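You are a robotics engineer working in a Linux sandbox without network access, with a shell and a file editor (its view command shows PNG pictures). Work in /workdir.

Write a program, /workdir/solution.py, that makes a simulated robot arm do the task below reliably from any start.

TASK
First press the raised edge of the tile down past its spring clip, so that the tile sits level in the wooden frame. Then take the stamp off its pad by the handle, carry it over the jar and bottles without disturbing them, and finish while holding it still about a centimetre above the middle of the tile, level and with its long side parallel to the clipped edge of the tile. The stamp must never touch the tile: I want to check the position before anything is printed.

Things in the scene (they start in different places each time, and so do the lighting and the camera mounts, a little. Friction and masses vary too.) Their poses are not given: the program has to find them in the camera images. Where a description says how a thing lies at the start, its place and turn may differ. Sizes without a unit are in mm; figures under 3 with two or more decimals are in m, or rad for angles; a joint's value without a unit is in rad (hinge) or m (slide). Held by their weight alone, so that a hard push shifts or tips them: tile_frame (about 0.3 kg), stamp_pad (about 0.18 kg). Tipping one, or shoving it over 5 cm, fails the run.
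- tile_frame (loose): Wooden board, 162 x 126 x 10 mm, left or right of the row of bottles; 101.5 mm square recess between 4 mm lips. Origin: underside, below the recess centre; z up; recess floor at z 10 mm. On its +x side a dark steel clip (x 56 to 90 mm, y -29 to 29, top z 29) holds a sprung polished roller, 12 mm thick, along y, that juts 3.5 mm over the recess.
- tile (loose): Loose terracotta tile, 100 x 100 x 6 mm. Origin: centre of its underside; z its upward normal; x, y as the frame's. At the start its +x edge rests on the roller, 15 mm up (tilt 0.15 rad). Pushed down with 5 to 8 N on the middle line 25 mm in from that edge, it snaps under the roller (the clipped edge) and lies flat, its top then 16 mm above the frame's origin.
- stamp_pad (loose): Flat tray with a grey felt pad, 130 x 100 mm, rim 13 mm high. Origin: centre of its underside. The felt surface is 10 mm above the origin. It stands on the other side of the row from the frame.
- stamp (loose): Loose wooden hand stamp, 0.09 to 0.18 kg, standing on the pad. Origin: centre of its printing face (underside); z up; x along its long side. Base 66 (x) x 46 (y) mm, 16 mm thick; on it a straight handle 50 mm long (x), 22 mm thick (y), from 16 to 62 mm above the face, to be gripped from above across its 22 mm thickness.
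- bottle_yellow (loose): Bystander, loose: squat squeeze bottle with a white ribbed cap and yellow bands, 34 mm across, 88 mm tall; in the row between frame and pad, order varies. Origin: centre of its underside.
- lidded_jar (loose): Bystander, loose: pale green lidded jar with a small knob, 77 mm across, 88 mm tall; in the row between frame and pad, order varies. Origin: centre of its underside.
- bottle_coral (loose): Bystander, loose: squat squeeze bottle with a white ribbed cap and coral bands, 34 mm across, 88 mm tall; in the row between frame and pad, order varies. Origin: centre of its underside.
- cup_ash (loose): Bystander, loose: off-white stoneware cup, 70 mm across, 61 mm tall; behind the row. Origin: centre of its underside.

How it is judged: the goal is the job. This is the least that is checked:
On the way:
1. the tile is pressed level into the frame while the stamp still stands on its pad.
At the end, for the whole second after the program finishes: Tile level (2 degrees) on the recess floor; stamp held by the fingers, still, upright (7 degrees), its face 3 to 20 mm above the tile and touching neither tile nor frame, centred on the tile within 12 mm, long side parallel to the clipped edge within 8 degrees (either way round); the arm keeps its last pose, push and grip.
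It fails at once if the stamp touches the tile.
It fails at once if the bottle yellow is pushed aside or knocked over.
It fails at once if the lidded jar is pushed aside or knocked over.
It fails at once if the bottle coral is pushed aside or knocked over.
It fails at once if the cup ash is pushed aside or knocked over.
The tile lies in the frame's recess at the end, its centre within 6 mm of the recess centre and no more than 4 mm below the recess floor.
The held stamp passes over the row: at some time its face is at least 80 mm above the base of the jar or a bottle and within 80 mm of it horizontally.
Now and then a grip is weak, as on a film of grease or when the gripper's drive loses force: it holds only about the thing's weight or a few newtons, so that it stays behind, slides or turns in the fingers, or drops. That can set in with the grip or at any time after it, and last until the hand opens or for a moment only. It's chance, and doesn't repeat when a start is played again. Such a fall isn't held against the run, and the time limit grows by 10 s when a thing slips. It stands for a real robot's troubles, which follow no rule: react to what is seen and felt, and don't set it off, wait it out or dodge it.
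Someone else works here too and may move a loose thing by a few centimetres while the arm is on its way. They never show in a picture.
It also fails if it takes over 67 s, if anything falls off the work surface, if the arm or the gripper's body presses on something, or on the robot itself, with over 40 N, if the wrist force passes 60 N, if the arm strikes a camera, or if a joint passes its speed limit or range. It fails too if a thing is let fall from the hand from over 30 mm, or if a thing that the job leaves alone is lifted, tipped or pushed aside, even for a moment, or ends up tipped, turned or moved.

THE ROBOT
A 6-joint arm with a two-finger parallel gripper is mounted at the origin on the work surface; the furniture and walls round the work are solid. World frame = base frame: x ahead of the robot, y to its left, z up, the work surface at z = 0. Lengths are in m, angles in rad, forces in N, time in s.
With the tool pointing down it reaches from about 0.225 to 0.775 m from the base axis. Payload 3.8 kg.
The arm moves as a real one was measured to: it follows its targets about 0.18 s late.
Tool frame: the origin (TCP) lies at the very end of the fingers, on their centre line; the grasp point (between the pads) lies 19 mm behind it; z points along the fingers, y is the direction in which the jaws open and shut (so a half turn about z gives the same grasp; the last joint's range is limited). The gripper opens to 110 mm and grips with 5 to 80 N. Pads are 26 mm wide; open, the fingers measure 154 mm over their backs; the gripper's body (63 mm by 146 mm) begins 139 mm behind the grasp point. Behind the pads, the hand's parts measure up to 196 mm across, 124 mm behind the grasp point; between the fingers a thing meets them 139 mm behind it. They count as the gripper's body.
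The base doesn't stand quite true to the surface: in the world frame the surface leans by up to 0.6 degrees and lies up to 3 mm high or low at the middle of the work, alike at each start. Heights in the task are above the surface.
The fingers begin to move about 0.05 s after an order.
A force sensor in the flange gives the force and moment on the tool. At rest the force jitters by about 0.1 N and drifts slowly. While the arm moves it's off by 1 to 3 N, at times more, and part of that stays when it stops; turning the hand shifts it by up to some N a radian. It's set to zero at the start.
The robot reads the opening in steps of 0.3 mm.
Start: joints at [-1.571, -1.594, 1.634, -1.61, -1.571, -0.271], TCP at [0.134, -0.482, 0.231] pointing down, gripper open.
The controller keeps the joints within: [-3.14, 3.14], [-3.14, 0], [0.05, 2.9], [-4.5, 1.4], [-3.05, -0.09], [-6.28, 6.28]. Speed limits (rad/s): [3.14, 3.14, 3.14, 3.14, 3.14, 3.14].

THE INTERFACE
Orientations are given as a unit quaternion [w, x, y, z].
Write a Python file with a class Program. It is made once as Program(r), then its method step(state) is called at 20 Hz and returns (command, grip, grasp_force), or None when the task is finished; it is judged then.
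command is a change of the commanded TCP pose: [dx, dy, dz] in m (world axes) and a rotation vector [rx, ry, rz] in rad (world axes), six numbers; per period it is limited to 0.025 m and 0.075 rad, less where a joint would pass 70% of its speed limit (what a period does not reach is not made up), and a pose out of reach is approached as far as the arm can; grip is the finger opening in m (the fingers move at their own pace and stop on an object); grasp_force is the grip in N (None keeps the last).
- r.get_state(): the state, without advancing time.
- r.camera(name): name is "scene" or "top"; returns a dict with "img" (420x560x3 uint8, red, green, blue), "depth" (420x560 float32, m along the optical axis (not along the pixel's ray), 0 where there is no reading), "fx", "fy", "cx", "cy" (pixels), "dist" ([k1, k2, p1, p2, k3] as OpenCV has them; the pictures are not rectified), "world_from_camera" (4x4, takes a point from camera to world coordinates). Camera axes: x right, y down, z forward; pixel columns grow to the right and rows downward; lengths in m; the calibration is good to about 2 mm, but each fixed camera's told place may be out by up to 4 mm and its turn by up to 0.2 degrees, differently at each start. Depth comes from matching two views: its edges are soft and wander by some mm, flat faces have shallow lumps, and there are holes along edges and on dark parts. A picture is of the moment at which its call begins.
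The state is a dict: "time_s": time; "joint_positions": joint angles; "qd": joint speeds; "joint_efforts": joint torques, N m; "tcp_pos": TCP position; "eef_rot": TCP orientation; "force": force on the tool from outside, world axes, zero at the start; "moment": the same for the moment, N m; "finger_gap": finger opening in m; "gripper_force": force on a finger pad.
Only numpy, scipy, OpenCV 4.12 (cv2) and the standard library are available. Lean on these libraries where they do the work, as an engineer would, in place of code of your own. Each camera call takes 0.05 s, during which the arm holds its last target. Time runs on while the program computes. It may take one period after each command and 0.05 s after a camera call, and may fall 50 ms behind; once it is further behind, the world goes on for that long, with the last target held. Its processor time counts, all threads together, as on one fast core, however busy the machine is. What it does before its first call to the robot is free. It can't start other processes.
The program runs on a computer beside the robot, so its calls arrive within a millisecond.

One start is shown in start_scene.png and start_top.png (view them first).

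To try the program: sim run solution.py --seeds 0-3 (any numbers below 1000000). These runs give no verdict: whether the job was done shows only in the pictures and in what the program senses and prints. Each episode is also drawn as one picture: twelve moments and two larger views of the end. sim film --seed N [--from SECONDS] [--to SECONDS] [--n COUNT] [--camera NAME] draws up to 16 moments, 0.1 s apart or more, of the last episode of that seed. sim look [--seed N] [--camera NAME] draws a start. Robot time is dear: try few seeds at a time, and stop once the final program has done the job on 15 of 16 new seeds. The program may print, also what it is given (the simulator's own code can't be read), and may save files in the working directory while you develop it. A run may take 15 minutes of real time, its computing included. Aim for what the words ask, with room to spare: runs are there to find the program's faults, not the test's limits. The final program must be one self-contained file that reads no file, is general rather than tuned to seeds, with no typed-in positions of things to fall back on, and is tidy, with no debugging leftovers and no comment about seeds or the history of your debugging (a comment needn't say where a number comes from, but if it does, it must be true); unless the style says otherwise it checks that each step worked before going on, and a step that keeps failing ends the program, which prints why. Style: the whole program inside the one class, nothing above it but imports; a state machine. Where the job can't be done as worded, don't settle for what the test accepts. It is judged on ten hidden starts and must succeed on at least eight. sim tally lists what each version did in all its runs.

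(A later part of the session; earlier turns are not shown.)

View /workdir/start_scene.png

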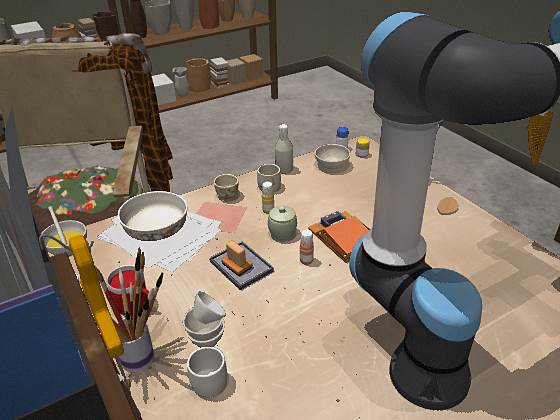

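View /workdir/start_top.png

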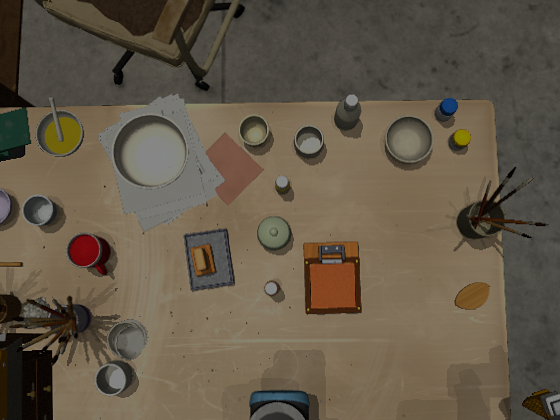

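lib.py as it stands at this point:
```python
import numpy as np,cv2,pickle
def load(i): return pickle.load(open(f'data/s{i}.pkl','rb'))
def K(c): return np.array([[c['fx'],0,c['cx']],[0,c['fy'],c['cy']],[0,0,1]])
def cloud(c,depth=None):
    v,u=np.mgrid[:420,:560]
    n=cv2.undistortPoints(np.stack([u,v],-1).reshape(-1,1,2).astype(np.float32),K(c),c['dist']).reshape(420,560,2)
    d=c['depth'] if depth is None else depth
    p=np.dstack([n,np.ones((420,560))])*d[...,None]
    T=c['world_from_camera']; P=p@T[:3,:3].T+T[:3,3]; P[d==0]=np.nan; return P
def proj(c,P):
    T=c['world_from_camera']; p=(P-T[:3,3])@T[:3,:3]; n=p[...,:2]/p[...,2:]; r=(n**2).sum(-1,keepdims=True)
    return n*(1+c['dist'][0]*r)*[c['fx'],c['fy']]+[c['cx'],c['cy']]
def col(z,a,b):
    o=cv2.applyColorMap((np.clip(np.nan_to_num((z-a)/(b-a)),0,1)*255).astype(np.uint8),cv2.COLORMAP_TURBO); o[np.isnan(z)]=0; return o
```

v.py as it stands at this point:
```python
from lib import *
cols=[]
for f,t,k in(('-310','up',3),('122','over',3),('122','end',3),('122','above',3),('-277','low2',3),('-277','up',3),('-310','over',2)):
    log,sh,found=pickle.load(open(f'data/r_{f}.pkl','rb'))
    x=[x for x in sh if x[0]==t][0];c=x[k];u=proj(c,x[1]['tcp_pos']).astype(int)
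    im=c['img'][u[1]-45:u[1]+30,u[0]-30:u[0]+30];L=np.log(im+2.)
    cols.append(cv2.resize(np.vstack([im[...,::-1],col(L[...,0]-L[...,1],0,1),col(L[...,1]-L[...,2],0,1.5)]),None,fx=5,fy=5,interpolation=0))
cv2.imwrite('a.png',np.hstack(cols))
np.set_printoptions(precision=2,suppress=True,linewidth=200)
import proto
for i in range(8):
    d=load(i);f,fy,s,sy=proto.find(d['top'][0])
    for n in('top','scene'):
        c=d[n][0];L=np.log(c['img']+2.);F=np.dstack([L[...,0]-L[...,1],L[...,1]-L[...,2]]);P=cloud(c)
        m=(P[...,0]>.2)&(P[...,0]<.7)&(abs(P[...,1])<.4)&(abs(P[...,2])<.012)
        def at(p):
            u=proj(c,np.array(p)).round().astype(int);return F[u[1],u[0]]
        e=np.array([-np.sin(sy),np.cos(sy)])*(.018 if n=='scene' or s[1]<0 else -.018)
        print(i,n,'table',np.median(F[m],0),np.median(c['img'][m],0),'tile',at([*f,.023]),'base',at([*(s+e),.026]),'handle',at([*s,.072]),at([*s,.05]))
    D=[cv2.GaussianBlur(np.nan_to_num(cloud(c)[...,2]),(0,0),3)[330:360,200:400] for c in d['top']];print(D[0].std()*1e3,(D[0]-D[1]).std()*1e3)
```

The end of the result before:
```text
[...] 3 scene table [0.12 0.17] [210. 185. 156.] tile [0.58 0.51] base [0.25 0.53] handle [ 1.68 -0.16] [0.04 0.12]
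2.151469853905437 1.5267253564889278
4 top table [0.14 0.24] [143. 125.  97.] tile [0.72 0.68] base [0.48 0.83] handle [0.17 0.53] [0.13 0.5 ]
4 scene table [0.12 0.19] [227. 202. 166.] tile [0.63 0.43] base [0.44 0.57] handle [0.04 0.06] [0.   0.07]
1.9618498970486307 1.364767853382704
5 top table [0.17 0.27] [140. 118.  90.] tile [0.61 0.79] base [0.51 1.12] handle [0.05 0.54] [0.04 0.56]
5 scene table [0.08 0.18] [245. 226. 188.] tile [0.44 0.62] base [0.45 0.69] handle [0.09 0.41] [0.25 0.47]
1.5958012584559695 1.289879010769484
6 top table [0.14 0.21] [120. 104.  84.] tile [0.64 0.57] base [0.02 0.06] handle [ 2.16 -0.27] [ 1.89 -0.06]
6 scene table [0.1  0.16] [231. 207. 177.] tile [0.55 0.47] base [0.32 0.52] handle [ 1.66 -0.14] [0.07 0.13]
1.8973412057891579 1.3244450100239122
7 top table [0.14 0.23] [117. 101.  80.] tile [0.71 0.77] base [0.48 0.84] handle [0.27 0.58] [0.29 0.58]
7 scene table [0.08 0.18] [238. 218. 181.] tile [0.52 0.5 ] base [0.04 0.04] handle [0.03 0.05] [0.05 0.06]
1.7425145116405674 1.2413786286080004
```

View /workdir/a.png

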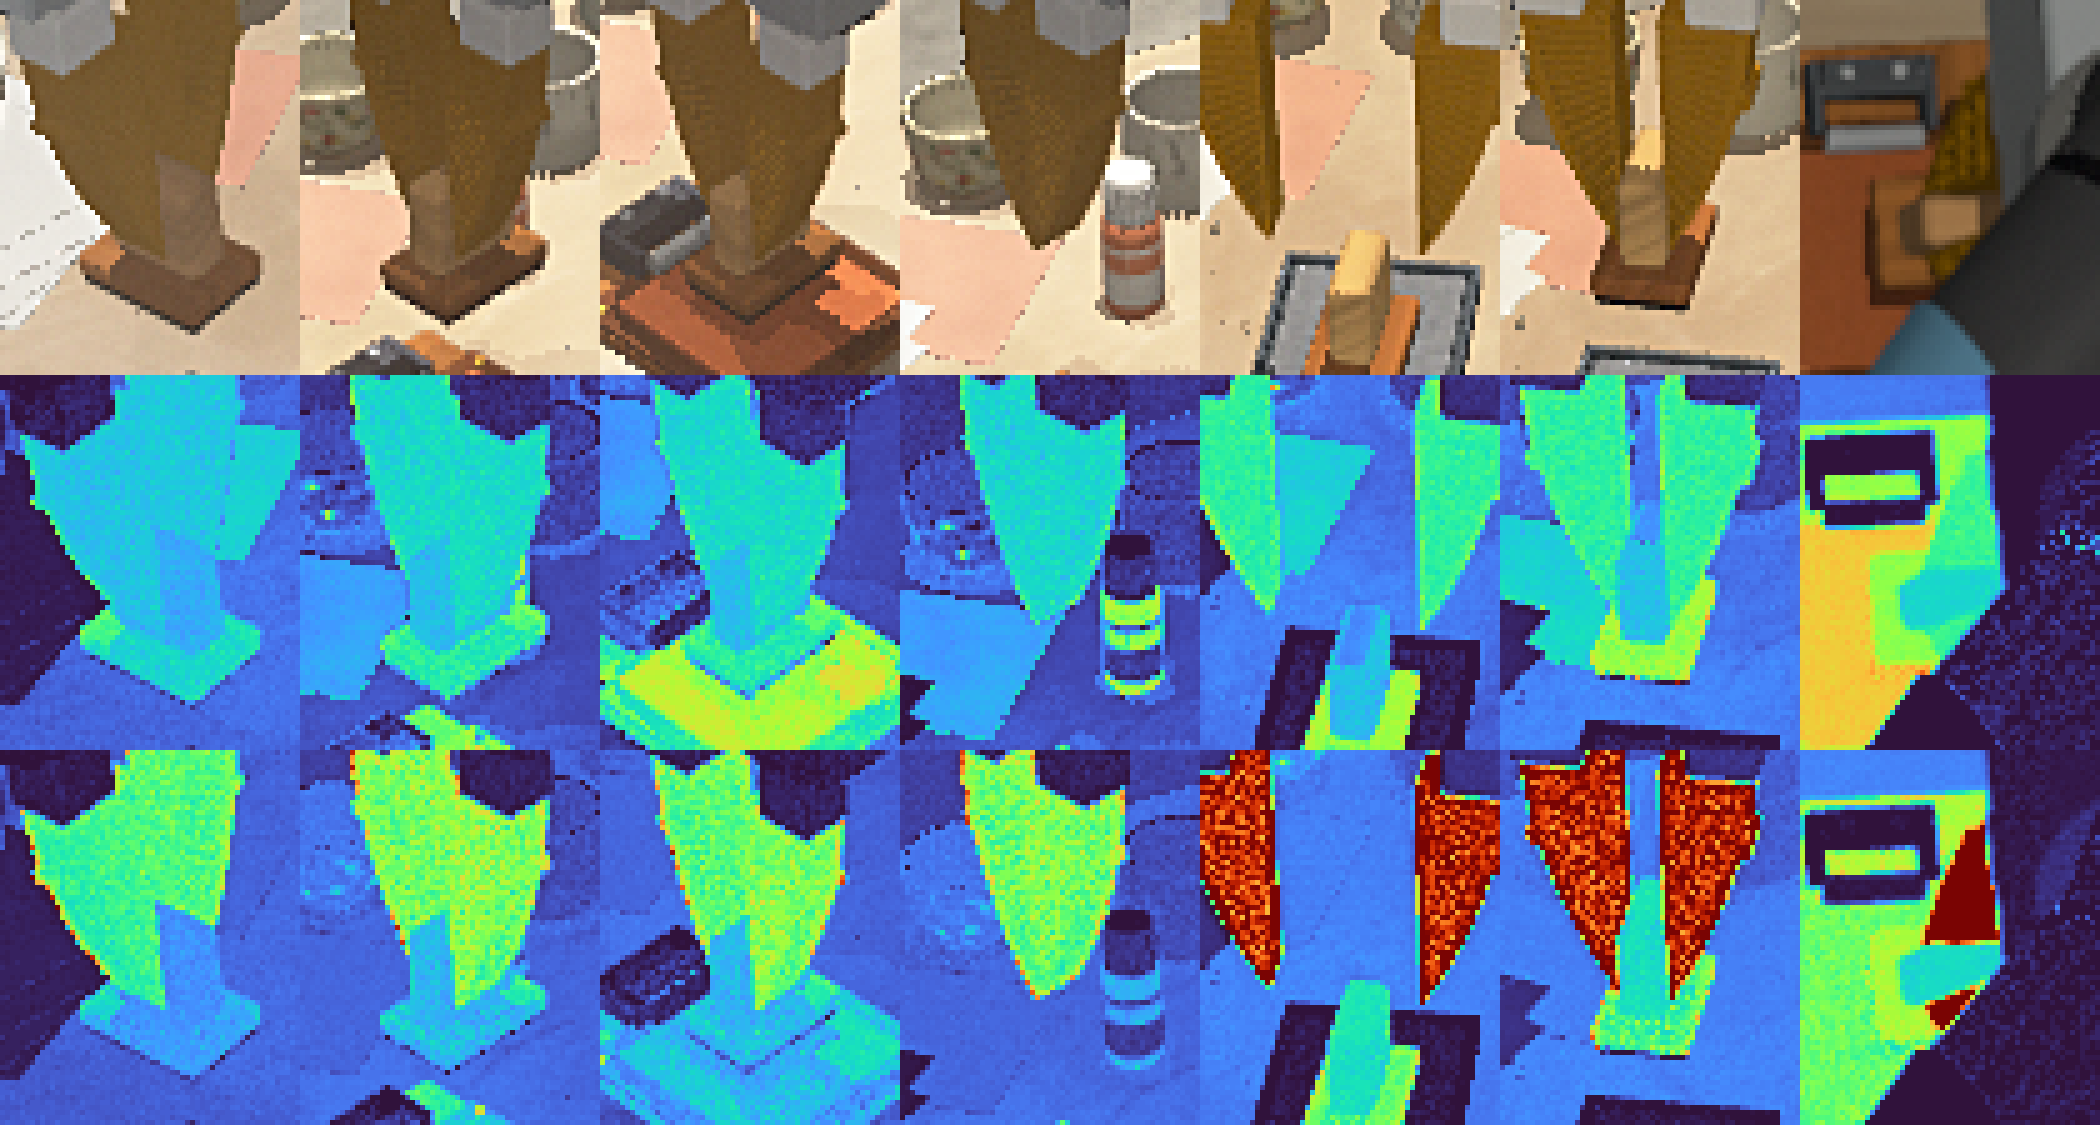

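```bash
cd /workdir; cat > solution.py <<'E'
from collections import Counter
from itertools import product
from types import SimpleNamespace

import cv2
import numpy as np
from scipy.interpolate import make_interp_spline
from scipy.spatial import ConvexHull
from scipy.spatial.transform import Rotation


class Program:
    """Press the tile into its frame, then hold the stamp a centimetre above it.

    A state machine. Each state_* method is a generator that yields one command per
    period and returns the name of the next state:

        survey > approach_tile > press > approach_stamp > grasp > lift > carry > lower > done

    A stamp that shifts in the fingers leads to put_back and a new grasp; a thing that
    is lost from the hand or from sight leads to a new survey. Things are located by
    fitting the outlines of their known shapes to the colour edges in the pictures.
    Poses are 4x4 matrices; units are m, rad, N and s.
    """

    PERIOD = 0.05
    MAX_VISITS = 5              # entries into one state before giving up
    VIEWPOINT = (0.33, -0.40)   # hand clear of the work, fingertips in the top camera's view
    TRAVEL_HEIGHT = 0.15        # of the fingertips; a held stamp clears the row by 40 mm
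    HOVER = 0.011               # stamp face above the tile
    TILE_TOP = 0.016
    FELT_TOP = 0.010
    HANDLE_TOP = 0.062
    PRESS_POINT = (0.025, 0.0, 0.0)     # in the frame's axes
    PRESS_FORCE = 10.0
    TIP_HEIGHT = 0.022          # fingertips above the face of the held stamp
    OPENING = 0.048
    GRIP_FORCE = 50.0
    GOOD_MATCH = 0.6            # share of a visible outline that must lie on edges

    def __init__(self, r):
        self.robot = r
        self.frame_shape = [self.box(-0.063, 0.099, 0.063, 0.0, 0.010),
                            self.box(0.056, 0.090, 0.029, 0.010, 0.029)]
        self.stamp_shape = [self.box(-0.033, 0.033, 0.023, 0.0, 0.016),
                            self.box(-0.025, 0.025, 0.011, 0.016, self.HANDLE_TOP)]
        self.camera_shift = {}          # corrections to the cameras' told places
        self.surface = None             # z = surface . (x, y, 1)
        self.depth_surface = None       # the same plane as the top camera's depth has it
        self.frame = None
        self.stamp = None               # where the stamp stands, or last stood
        self.stamp_home = None          # where it last stood on the pad
        self.in_hand = None             # the stamp's pose in the hand's axes
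        self.row = None                 # xy of the jar and the bottles
        self.pressed = False
        self.sensed = None
        self.target = None              # commanded TCP position
        self.target_turn = None         # commanded TCP orientation
        self.grip = 0.0
        self.visits = Counter()
        self.trouble = ""
        self.enter("survey")

    # ---------------------------------------------------------------- state machine

    def step(self, state):
        self.sensed = state
        if self.target is None:
            self.adopt_pose()
        while self.action is not None:
            try:
                return next(self.action), self.grip, self.GRIP_FORCE
            except StopIteration as finished:
                self.enter(finished.value)
        return None

    def enter(self, name):
        self.visits[name] += 1
        self.action = None
        if name == "done":
            print("Done: the tile is seated and the stamp is held above it.")
        elif name == "failed":
            print(f"Stopped: {self.trouble}.")
        elif self.visits[name] > self.MAX_VISITS:
            print(f"Stopped after {self.MAX_VISITS} tries at '{name}': {self.trouble}.")
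        else:
            self.action = getattr(self, "state_" + name)()

    def setback(self, trouble, next_state):
        self.trouble = trouble
        print(f"{self.sensed['time_s']:.1f} s: {trouble}; next: {next_state}")
        return next_state

    def state_survey(self):
        """Move the empty hand aside and find everything from above."""
        yield from self.rise()
        self.grip = 0.0
        yield from self.move([*self.VIEWPOINT, self.TRAVEL_HEIGHT], np.pi / 2)
        view = self.look("top")
        self.calibrate(view)
        if self.surface is None:
            self.fit_surface(view)
        self.frame = self.find_frame(view)
        if self.frame is None:
            return self.setback("the tile frame is not to be seen", "survey")
        self.stamp = self.find_stamp(view)
        if self.stamp is None:
            return self.setback("no upright stamp is to be seen", "survey")
        self.row = self.find_row(view)
        if not self.row:
            return self.setback("the jar and bottles are not to be seen", "survey")
        return "approach_stamp" if self.pressed else "approach_tile"

    def state_approach_tile(self):
        """Bring the shut fingers just above the raised edge and see that it is still there."""
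        self.grip = 0.0
        spot = self.apply(self.frame, self.PRESS_POINT)
        yield from self.travel(spot, self.yaw_of(self.frame) + np.pi / 2)
        self.calibrate(self.look("scene"))
        if not (yield from self.move(spot + [0, 0, 0.045], speed=0.12, max_push=8.0)):
            return self.setback("the fingers met something above the tile", "survey")
        self.frame = self.track(self.frame_shape, self.frame, self.look_around())
        if self.frame is None:
            return self.setback("lost sight of the frame", "survey")
        if np.linalg.norm(self.apply(self.frame, self.PRESS_POINT) - spot) > 0.005:
            return self.setback("the frame has moved", "approach_tile")
        return "press"

    def state_press(self):
        """Push until the recess floor resists. That touch also gauges the tile's height."""
        yield from self.wait(0.1)
        unloaded = self.sensed["force"][2]
        level = self.surface_z(self.target) + self.TILE_TOP
        push, touch = 0.0, self.target[2]
        while push < self.PRESS_FORCE:
            if self.target[2] < level - 0.009:
                return self.setback("felt no tile under the fingers", "survey")
            speed = 0.012 if self.target[2] > level + 0.004 and push < 5.0 else 0.004
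            yield self.command(self.target - [0, 0, speed * self.PERIOD], self.target_turn)
            push = self.sensed["force"][2] - unloaded
            if push < 2.5:
                touch = self.sensed["tcp_pos"][2]
        yield from self.rise()
        if abs(touch - level) > 0.007:
            return self.setback("the tile did not go down to the recess floor", "survey")
        self.surface[2] += touch - level
        for pose in (self.frame, self.stamp):
            pose[2, 3] += touch - level
        self.pressed = True
        return "approach_stamp"

    def state_approach_stamp(self):
        """Check the tile, then bring the open fingers just above the handle."""
        self.grip = self.OPENING
        expected = self.stamp
        yield from self.travel(expected[:3, 3], self.yaw_of(expected))
        self.calibrate(self.look("scene"))
        if self.tile_is_raised(self.look("top")):
            self.pressed = False
            return self.setback("the tile is still tilted", "survey")
        above = self.apply(expected, [0, 0, self.HANDLE_TOP + 0.015])
        if not (yield from self.move(above, speed=0.12, max_push=8.0)):
            return self.setback("the fingers met something above the stamp", "survey")
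        self.stamp = self.track(self.stamp_shape, expected, self.look_around())
        if self.stamp is None:
            return self.setback("lost sight of the stamp", "survey")
        if self.differ(self.stamp, expected, 0.008, 0.15):
            return self.setback("the stamp has moved", "approach_stamp")
        return "grasp"

    def state_grasp(self):
        """Lower the fingers round the handle and close them."""
        spot = self.apply(self.stamp, [0, 0, self.TIP_HEIGHT])
        if not (yield from self.move(spot, self.yaw_of(self.stamp), speed=0.05, max_push=6.0)):
            return self.setback("the fingers landed on the stamp", "survey")
        seen = self.track(self.stamp_shape, self.stamp, self.look_around())
        if seen is not None and self.differ(seen, self.stamp, 0.006, 0.2):
            return self.setback("the stamp is not between the fingers", "survey")
        for self.grip in np.linspace(self.OPENING, 0.016, 9):
            yield np.zeros(6)
        self.grip = 0.0
        yield from self.wait(0.25)
        if not self.grip_is_firm():
            yield from self.release()
            return self.setback("no firm grip on the handle", "approach_stamp")
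        on_pad = self.stamp[2, 3] - self.surface_z(self.stamp[:2, 3]) > self.FELT_TOP / 2
        if on_pad or self.stamp_home is None:
            self.stamp_home = self.stamp
        self.in_hand = self.pose([0, 0, -self.TIP_HEIGHT])
        return "lift"

    def state_lift(self):
        """Lift a little, then to carrying height, checking each time that the stamp follows."""
        for height in (self.target[2] + 0.015, self.TRAVEL_HEIGHT):
            yield from self.move([*self.target[:2], height], speed=0.12, holding=True)
            if not self.stamp_is_secure(self.look_around()):
                return self.setback("the stamp slipped as it was lifted", "put_back")
        return "carry"

    def state_carry(self):
        """Cross the row, over its member nearest the direct way, to above the tile."""
        view = self.look("top")
        frame = self.find_frame(view)
        if frame is None:
            frame = self.track(self.frame_shape, self.frame, [view])
        if frame is not None:
            self.frame = frame
        start, end = self.target[:2], self.frame[:2, 3]
        yaw = self.yaw_of(self.frame) + np.pi / 2
        for place in (self.crossing(start, end), end):
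            yield from self.move([*place, self.TRAVEL_HEIGHT], yaw, holding=True)
            views = self.look_around()
            if not self.stamp_is_secure(views):
                return self.setback("the stamp slipped on the way", "put_back")
        return "lower"

    def state_lower(self):
        yield np.zeros(6)

    def state_put_back(self):
        yield np.zeros(6)

    # ---------------------------------------------------------------- motion

    def adopt_pose(self):
        """Take the pose of the resting arm as the commanded one."""
        self.target = np.array(self.sensed["tcp_pos"])
        self.target_turn = Rotation.from_quat(np.roll(self.sensed["eef_rot"], -1))

    def command(self, position, turn):
        change = np.r_[position - self.target, (turn * self.target_turn.inv()).as_rotvec()]
        self.target, self.target_turn = position, turn
        return change

    def wait(self, seconds):
        for _ in range(round(seconds / self.PERIOD)):
            yield np.zeros(6)

    # ---------------------------------------------------------------- pictures

    def look(self, name):
        """Take a picture and note where the hand was at that moment."""
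        state = self.robot.get_state()
        shot = self.robot.camera(name)
        camera = np.array(shot["world_from_camera"], float)
        camera[:3, 3] += self.camera_shift.get(name, 0.0)
        turn = Rotation.from_quat(np.roll(state["eef_rot"], -1)) * Rotation.from_euler("x", np.pi)
        red, green, blue = cv2.split(np.log(shot["img"].astype(np.float32) + 4))
        depth = shot["depth"]
        return SimpleNamespace(
            name=name, camera=camera, depth=depth, dist=np.asarray(shot["dist"], float),
            matrix=np.array([[shot["fx"], 0, shot["cx"]], [0, shot["fy"], shot["cy"]], [0, 0, 1]]),
            # Redness and yellowness are blind to shadows; brightness is not, so it weighs little.
            colour=cv2.merge([1.5 * (red - green), green - blue, 0.15 * green]),
            nearest=cv2.erode(np.where(depth > 0, depth, 9).astype(np.float32), np.ones((5, 5))),
            hand=self.pose(state["tcp_pos"], turn.as_rotvec()),
            fingers=self.finger_shape(state["finger_gap"]), edges={}, cloud=None)

    def look_around(self):
        return [self.look(name) for name in ("top", "scene")
                if name == "top" or name in self.camera_shift]

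    def project(self, view, points):
        """Pixel column, pixel row and depth of world points."""
        local = self.apply(np.linalg.inv(view.camera), points)
        pixels = cv2.projectPoints(local, np.zeros(3), np.zeros(3), view.matrix, view.dist)[0]
        return np.c_[pixels[:, 0], local[:, 2]]

    def points(self, view):
        """The world point of every pixel; NaN where there is no depth."""
        if view.cloud is None:
            pixels = np.indices(view.depth.shape, np.float32)[::-1].reshape(2, -1).T
            rays = cv2.undistortPoints(pixels[:, None].copy(), view.matrix, view.dist)
            rays = cv2.convertPointsToHomogeneous(rays).reshape(*view.depth.shape, 3)
            view.cloud = rays * np.where(view.depth > 0, view.depth, np.nan)[..., None]
        return self.apply(view.camera, view.cloud)

    def relief(self, view):
        """For every pixel of the top view: xy, and the height above the work surface."""
        points = self.points(view)
        xy = points[..., :2]
        height = points[..., 2] - xy @ self.depth_surface[:2] - self.depth_surface[2]
        return xy, np.where(self.within_reach(xy), height, np.nan)

    @staticmethod
    def within_reach(xy):
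        return (xy[..., 0] > 0.2) & (np.hypot(xy[..., 0], xy[..., 1]) < 0.8)

    @staticmethod
    def blobs(mask, least, most):
        """The connected parts of a mask that have between least and most pixels."""
        mask = cv2.morphologyEx(mask.astype(np.uint8), cv2.MORPH_CLOSE, np.ones((3, 3)))
        count, labels, stats, _ = cv2.connectedComponentsWithStats(mask)
        return [labels == i for i in range(1, count) if least <= stats[i, cv2.CC_STAT_AREA] <= most]

    @staticmethod
    def rectangle(xy):
        """Centre, length, width and direction of the smallest rectangle round some points."""
        xy = xy[np.isfinite(xy[:, 0])]
        centre, (a, b), angle = cv2.minAreaRect((xy * 1000).astype(np.float32))
        yaw = np.radians(angle if a > b else angle + 90)
        return np.array(centre) / 1000, max(a, b) / 1000, min(a, b) / 1000, yaw

    # ---------------------------------------------------------------- finding things

    def calibrate(self, view):
        """Correct a camera's told place, once, so that it sees the fingertips where they are."""
        if view.name in self.camera_shift:
            return
        sight = self.apply(np.linalg.inv(view.hand), view.camera[:3, 3])
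        across = np.linalg.svd(sight[None])[2][1:]
        shape = [np.vstack(view.fingers)] if self.grip == 0 else view.fingers
        fit = self.fit([view], shape, view.hand, (0.012, 0.012, 0), axes=across, is_hand=True)
        if fit.visible[view.name] > 0.5 and fit.match > 0.8:
            self.camera_shift[view.name] = view.hand[:3, 3] - fit.pose[:3, 3]
            view.camera[:3, 3] += self.camera_shift[view.name]

    def fit_surface(self, view):
        """Fit the lean of the work surface. Its height is corrected by touch in the press."""
        points = self.points(view)[::3, ::3]
        points = points[self.within_reach(points) & (np.abs(points[..., 2]) < 0.025)]
        terms = np.c_[points[:, :2], np.ones(len(points))]
        plane = np.array([0, 0, np.median(points[:, 2])])
        for tolerance in (0.008, 0.005, 0.004, 0.004):
            flat = np.abs(terms @ plane - points[:, 2]) < tolerance
            plane = np.linalg.lstsq(terms[flat], points[flat, 2], rcond=None)[0]
        self.depth_surface = plane
        self.surface = plane - [0, 0, np.mean(terms @ plane)]

    def surface_z(self, place):
        return self.surface @ [place[0], place[1], 1.0]

    @staticmethod
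    def tint(view, height):
        """Redness and yellowness of every pixel, relative to the bare work surface."""
        tint = view.colour - np.median(view.colour[np.abs(height) < 0.004][::7], axis=0)
        return tint[..., 0], tint[..., 1]

    def find_frame(self, view):
        """The frame: a low orange rectangle with a colourless clip towards its +x end."""
        xy, height = self.relief(view)
        red, yellow = self.tint(view, height)
        orange = red + yellow > 0.55
        for blob in self.blobs(orange & (height < 0.05), 2500, 6000):
            centre, length, width, yaw = self.rectangle(xy[blob])
            if abs(length - 0.162) > 0.015 or abs(width - 0.126) > 0.015:
                continue
            guesses = [self.pose([*centre, self.surface_z(centre)], [0, 0, yaw + flip])
                       @ self.pose([-0.018, 0, 0]) for flip in (0, np.pi)]
            clips = self.project(view, [self.apply(g, [0.080, 0, 0.029]) for g in guesses])
            tints = [cv2.getRectSubPix(red, (7, 7), tuple(clip[:2])).mean() for clip in clips]
            fit = self.fit([view], self.frame_shape, guesses[np.argmin(tints)], (0.009, 0.009, 0.07))
            if fit.match > self.GOOD_MATCH:
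                return fit.pose
        return None

    def find_stamp(self, view):
        """The upright stamp: of the tall yellowish things, the one its outline fits best."""
        xy, height = self.relief(view)
        _, yellow = self.tint(view, height)
        fits = []
        for blob in self.blobs((yellow > 0.12) & (height > 0.045) & (height < 0.09), 100, 500):
            centre, length, width, yaw = self.rectangle(xy[blob])
            if not (0.04 < length < 0.075 and width < 0.045):
                continue
            distance = np.linalg.norm(xy - centre, axis=-1)
            on_pad = np.nanmedian(height[(distance > 0.04) & (distance < 0.05)]) > self.FELT_TOP / 2
            z = self.surface_z(centre) + self.FELT_TOP * (on_pad or self.stamp_home is None)
            guess = self.pose([*centre, z], [0, 0, yaw])
            fits.append(self.fit([view], self.stamp_shape, guess, (0.012, 0.012, 0.45)))
        best = max(fits, key=lambda fit: fit.match, default=None)
        return best.pose if best and best.match > self.GOOD_MATCH else None

    def find_row(self, view):
        """Places of the things of the jar's and bottles' height between stamp and frame."""
        xy, height = self.relief(view)
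        low, high = sorted([self.frame[1, 3], self.stamp[1, 3]])
        places = [np.nanmedian(xy[blob], axis=0) for blob in self.blobs(height > 0.06, 40, 1500)
                  if 0.072 < np.nanpercentile(height[blob], 95) < 0.105]
        return [place for place in places if low + 0.03 < place[1] < high - 0.03]

    def track(self, shape, pose, views):
        """Find a standing, perhaps partly hidden thing near its last pose; None if it is lost."""
        fit = self.fit(views, shape, pose, (0.06, 0.06, 0.35))
        seen = max(fit.visible.values()) > 0.2 and fit.match > self.GOOD_MATCH
        return fit.pose if seen else None

    def tile_is_raised(self, view):
        """Whether the depth picture shows the tile still sloping up towards the clip."""
        xy, height = self.relief(view)
        local = (xy - self.frame[:2, 3]) @ self.frame[:2, :2]
        on_tile = (np.abs(local).max(axis=-1) < 0.04) & (height < 0.04)
        return on_tile.sum() > 600 and np.polyfit(local[on_tile, 0], height[on_tile], 1)[0] > 0.09

    # ---------------------------------------------------------------- outline fitting

    def fit(self, views, shape, guess, span, axes=((1, 0, 0), (0, 1, 0)), is_hand=False):
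        """Search, coarse to fine, for the pose that lays a shape's outline on colour edges.

        The shape slides along two of its own axes and turns about their normal, each
        within span of the guess. Returns the pose, the share of the outline visible
        in each view, and the share of the visible outline that lies on an edge.
        """
        axes, span = np.array(axes, float), np.array(span, float)
        normal = np.cross(*axes)
        steps = np.array([0.003, 0.003, 0.07])
        counts = np.round(span / steps).astype(int)
        best = np.zeros(3)
        for blur in (1.4, 0.8, 0.8):
            first, second, angles = (middle + step * np.arange(-count, count + 1)
                                     for middle, step, count in zip(best, steps, counts))
            slides = np.array(list(product(first, second)))
            shifts = (slides - best[:2]) @ axes @ guess[:3, :3].T
            scores = np.zeros((len(angles), len(slides)))
            for (i, angle), view in product(enumerate(angles), views):
                pose = guess @ self.pose(best[:2] @ axes, angle * normal)
                strength, visible = self.edge_support(view, shape, pose, shifts, blur, is_hand)
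                scores[i] += np.where(visible, strength - 0.3, 0).sum(axis=1)
            i, j = np.unravel_index(scores.argmax(), scores.shape)
            best = np.r_[slides[j], angles[i]]
            steps, counts = steps / 3, np.where(span > 0, [4, 4, 2], 0)
        pose = guess @ self.pose(best[:2] @ axes, best[2] * normal)
        shares, matches = {}, []
        for view in views:
            strength, visible = self.edge_support(view, shape, pose, np.zeros((1, 3)), blur, is_hand)
            shares[view.name] = visible.mean()
            matches.extend(strength[visible] > 0.35)
        return SimpleNamespace(pose=pose, offset=best, visible=shares, match=np.mean(matches or 0))

    def edge_support(self, view, shape, pose, shifts, blur, is_hand):
        """Edge strength (0 to 1) and visibility of each outline point, for each shift of a pose."""
        parts = [self.apply(pose, part) for part in shape]
        points, direction, owner = self.outline(view, parts)
        if is_hand:
            keep = points[:, 2] < pose[2, 3] + 0.04
            points, direction, owner = points[keep], direction[keep], owner[keep]
        else:
            parts += [self.apply(view.hand, finger) for finger in view.fingers]
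        clear = np.ones(len(points), bool)
        for i, part in enumerate(parts):
            clear &= (owner == i) | ~self.hides(part, points, view.camera[:3, 3])

        probe = self.project(view, pose[:3, 3] + 0.01 * np.vstack([np.zeros(3), np.eye(3)]))
        moved = shifts @ (probe[1:] - probe[0]) / 0.01
        u, v, depth = (np.add.outer(a, b, dtype=np.float32)
                       for a, b in zip(moved.T, self.project(view, points).T))
        edges = cv2.remap(self.edge_map(view, blur), u, v, cv2.INTER_CUBIC)
        along = edges[..., 0] * np.cos(2 * direction) + edges[..., 1] * np.sin(2 * direction)
        contrast = np.sqrt(np.maximum(-along, 0))
        in_view = cv2.remap(view.nearest, u, v, cv2.INTER_NEAREST) > depth - 0.09
        return contrast / (contrast + 0.04 / blur), clear & in_view

    @staticmethod
    def edge_map(view, blur):
        """The squared colour gradient, as a vector at twice the gradient's angle."""
        if blur not in view.edges:
            smooth = cv2.GaussianBlur(view.colour, (0, 0), blur)
            gx, gy = (cv2.Scharr(smooth, -1, *order, scale=1 / 32) for order in ((1, 0), (0, 1)))
            view.edges[blur] = cv2.merge([cv2.transform(term, np.ones((1, 3)))
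                                          for term in (gx * gx - gy * gy, 2 * gx * gy)])
        return view.edges[blur]

    def outline(self, view, parts):
        """Points along the outlines of convex parts, their image direction and their part."""
        points, direction, owner = [], [], []
        for i, corners in enumerate(parts):
            pixels = self.project(view, corners)[:, :2].astype(np.float32)
            hull = cv2.convexHull(pixels, returnPoints=False)[:, 0]
            for a, b in zip(hull, np.roll(hull, 1)):
                du, dv = pixels[b] - pixels[a]
                count = round(np.hypot(du, dv) / 2)
                shares = (np.arange(count) + 0.5) / max(count, 1)
                points.append(corners[a] + np.outer(shares, corners[b] - corners[a]))
                direction += [np.arctan2(dv, du)] * count
                owner += [i] * count
        return np.vstack(points), np.array(direction), np.array(owner)

    @staticmethod
    def hides(part, points, eye):
        """For each point, whether a convex part lies between it and the eye."""
        planes = ConvexHull(part).equations
        outside = points @ planes[:, :3].T + planes[:, 3]
        rate = (eye - points) @ planes[:, :3].T
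        crossing = -outside / np.where(rate == 0, 1e-12, rate)
        entry = np.where(rate < 0, crossing, 0).max(axis=1).clip(0.001)
        return entry < np.where(rate >= 0, crossing, 1).min(axis=1)

    # ---------------------------------------------------------------- geometry

    @staticmethod
    def box(x0, x1, half_width, z0, z1):
        return np.array(list(product((x0, x1), (-half_width, half_width), (z0, z1))))

    SECTIONS = ((0.0, 0.008, 0.003), (0.06, 0.013, 0.024))

    def finger_shape(self, gap):
        """The tapered ends of the two fingers in the hand's axes: origin at the TCP, z up."""
        return [np.array([(x, side * (gap / 2 + y), z) for z, half_width, thickness in self.SECTIONS
                          for x in (-half_width, half_width) for y in (0, thickness)])
                for side in (-1, 1)]

    @staticmethod
    def pose(position, rotation_vector=(0, 0, 0)):
        pose = np.eye(4)
        pose[:3, :3] = cv2.Rodrigues(np.array(rotation_vector, float))[0]
        pose[:3, 3] = position
        return pose

    @staticmethod
    def apply(pose, points):
        return np.asarray(points) @ pose[:3, :3].T + pose[:3, 3]

    @staticmethod
    def yaw_of(pose):
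        return np.arctan2(pose[1, 0], pose[0, 0])

    @staticmethod
    def differ(a, b, distance, angle):
        change = np.linalg.inv(a) @ b
        return (np.linalg.norm(change[:3, 3]) > distance
                or Rotation.from_matrix(change[:3, :3]).magnitude() > angle)
E
cat > off.py <<'E'
from lib import *
import time
from solution import Program
np.set_printoptions(precision=1,suppress=True,linewidth=200)
class R:
    def set(s,st,top,scene): s.st=st;s.c=dict(top=top,scene=scene)
    def get_state(s): return s.st
    def camera(s,n): return s.c[n]
def desc(T): return None if T is None else np.r_[T[:3,3]*1e3,np.degrees(Program.yaw_of(T))]
def draw(p,v,img,shape,pose,w=40,k=5,dz=.03):
    pts=p.outline(v,[p.apply(pose,x) for x in shape])[0];u=p.project(v,pts)[:,:2];c=p.project(v,[pose[:3,3]+[0,0,dz]])[0,:2].round()
    im=cv2.getRectSubPix(img,(2*w+1,2*w+1),tuple(c))[...,::-1];im=cv2.resize(im,None,fx=k,fy=k,interpolation=cv2.INTER_CUBIC)
    if v.name=='top': im=cv2.convertScaleAbs(im,alpha=1.7)
    for q in (u-c+w+.5)*k-.5: cv2.circle(im,tuple(q.round().astype(int).tolist()),1,(0,255,0),-1)
    return im
E
cat > v.py <<'E'
from off import *
for i in range(8):
    d=load(i);r=R();r.set(d['st'],d['top'][0],d['scene'][0]);p=Program(r);t=time.process_time()
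    v=p.look('top');p.fit_surface(v);p.frame=p.find_frame(v);p.stamp=p.find_stamp(v)
    print(i,p.surface*1e3,desc(p.frame),desc(p.stamp),np.array(p.find_row(v)).ravel()*1e3,p.tile_is_raised(v),time.process_time()-t)
rows=[]
for f in('-310','122','-277'):
    log,sh,found=pickle.load(open(f'data/r_{f}.pkl','rb'));S={x[0]:x[1:] for x in sh};row=[]
    for t,n in(('start','top'),('start','scene'),('above','top' if f!='122' else 'scene'),('above2','scene'),('low2' if f!='122' else 'low','scene')):
        r.set(*S[t]);p=Program(r);v=p.look(n);row.append(draw(p,v,r.c[n]['img'],v.fingers,v.hand))
    rows.append(np.hstack(row))
cv2.imwrite('a.png',np.vstack(rows))
E
OMP_NUM_THREADS=1 python3 v.py
```

View /workdir/a.png

```text
0 [-1.   2.   0.4] [ 565.6 -312.4   -0.8    3.5] [409.3 234.8  10.5  23.9] [ 780.7 -155.2  643.6    0.8  547.6  -25.4  384.2   21.4] True 0.170579879
1 [-3.1  4.3  1.4] [ 426.7 -278.6   -1.2   -3.8] [459.  156.1  10.6 141.8] [ 777.3 -150.6  577.6  -24.1  516.5  -14.   428.   -25.1] True 0.18432926300000002
2 [-0.1  3.   0. ] [ 501.8 -145.9   -0.5   10.3] [440.9 230.1  10.7  14.8] [540.3 127.4 552.7  38.4 387.    3.8] False 0.21774780100000002
3 [-1.1 -0.2  0.5] [ 407.1 -127.     0.1   -3. ] [445.3 216.9  10.  165.5] [600.6  41.  518.8  81.3 482.1   9.1] True 0.18892321200000006
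4 [-4.4  1.2  2. ] [461.4 191.6   0.2  13.3] [ 464.  -244.3    9.7  160.6] [621.8  -4.5 474.6 -27.  410.6  41.3] True 0.16473579799999993
5 [-1.7  1.5  0.8] [ 527.2 -284.    -0.6   -5.3] [478.9 129.2  10.1  19.2] [ 777.6 -153.4  613.     6.2  532.6   -5.3  437.    -3.9] True 0.19377483699999987
6 [ 0.4 -0.1 -0.2] [ 544.6 -251.     0.1    6.4] [470.9 178.8  10.  154.1] [618.5  21.6 507.3 -27.3 433.1  23.4] True 0.20244255600000005
7 [ 1.5  2.8 -0.7] [456.1 122.9   0.3  17.5] [ 433.2 -308.4    9.1 -178.2] [ 779.8 -154.1  607.8   29.2  519.2  -44.   417.8  -12.2] True 0.15078391599999996
```

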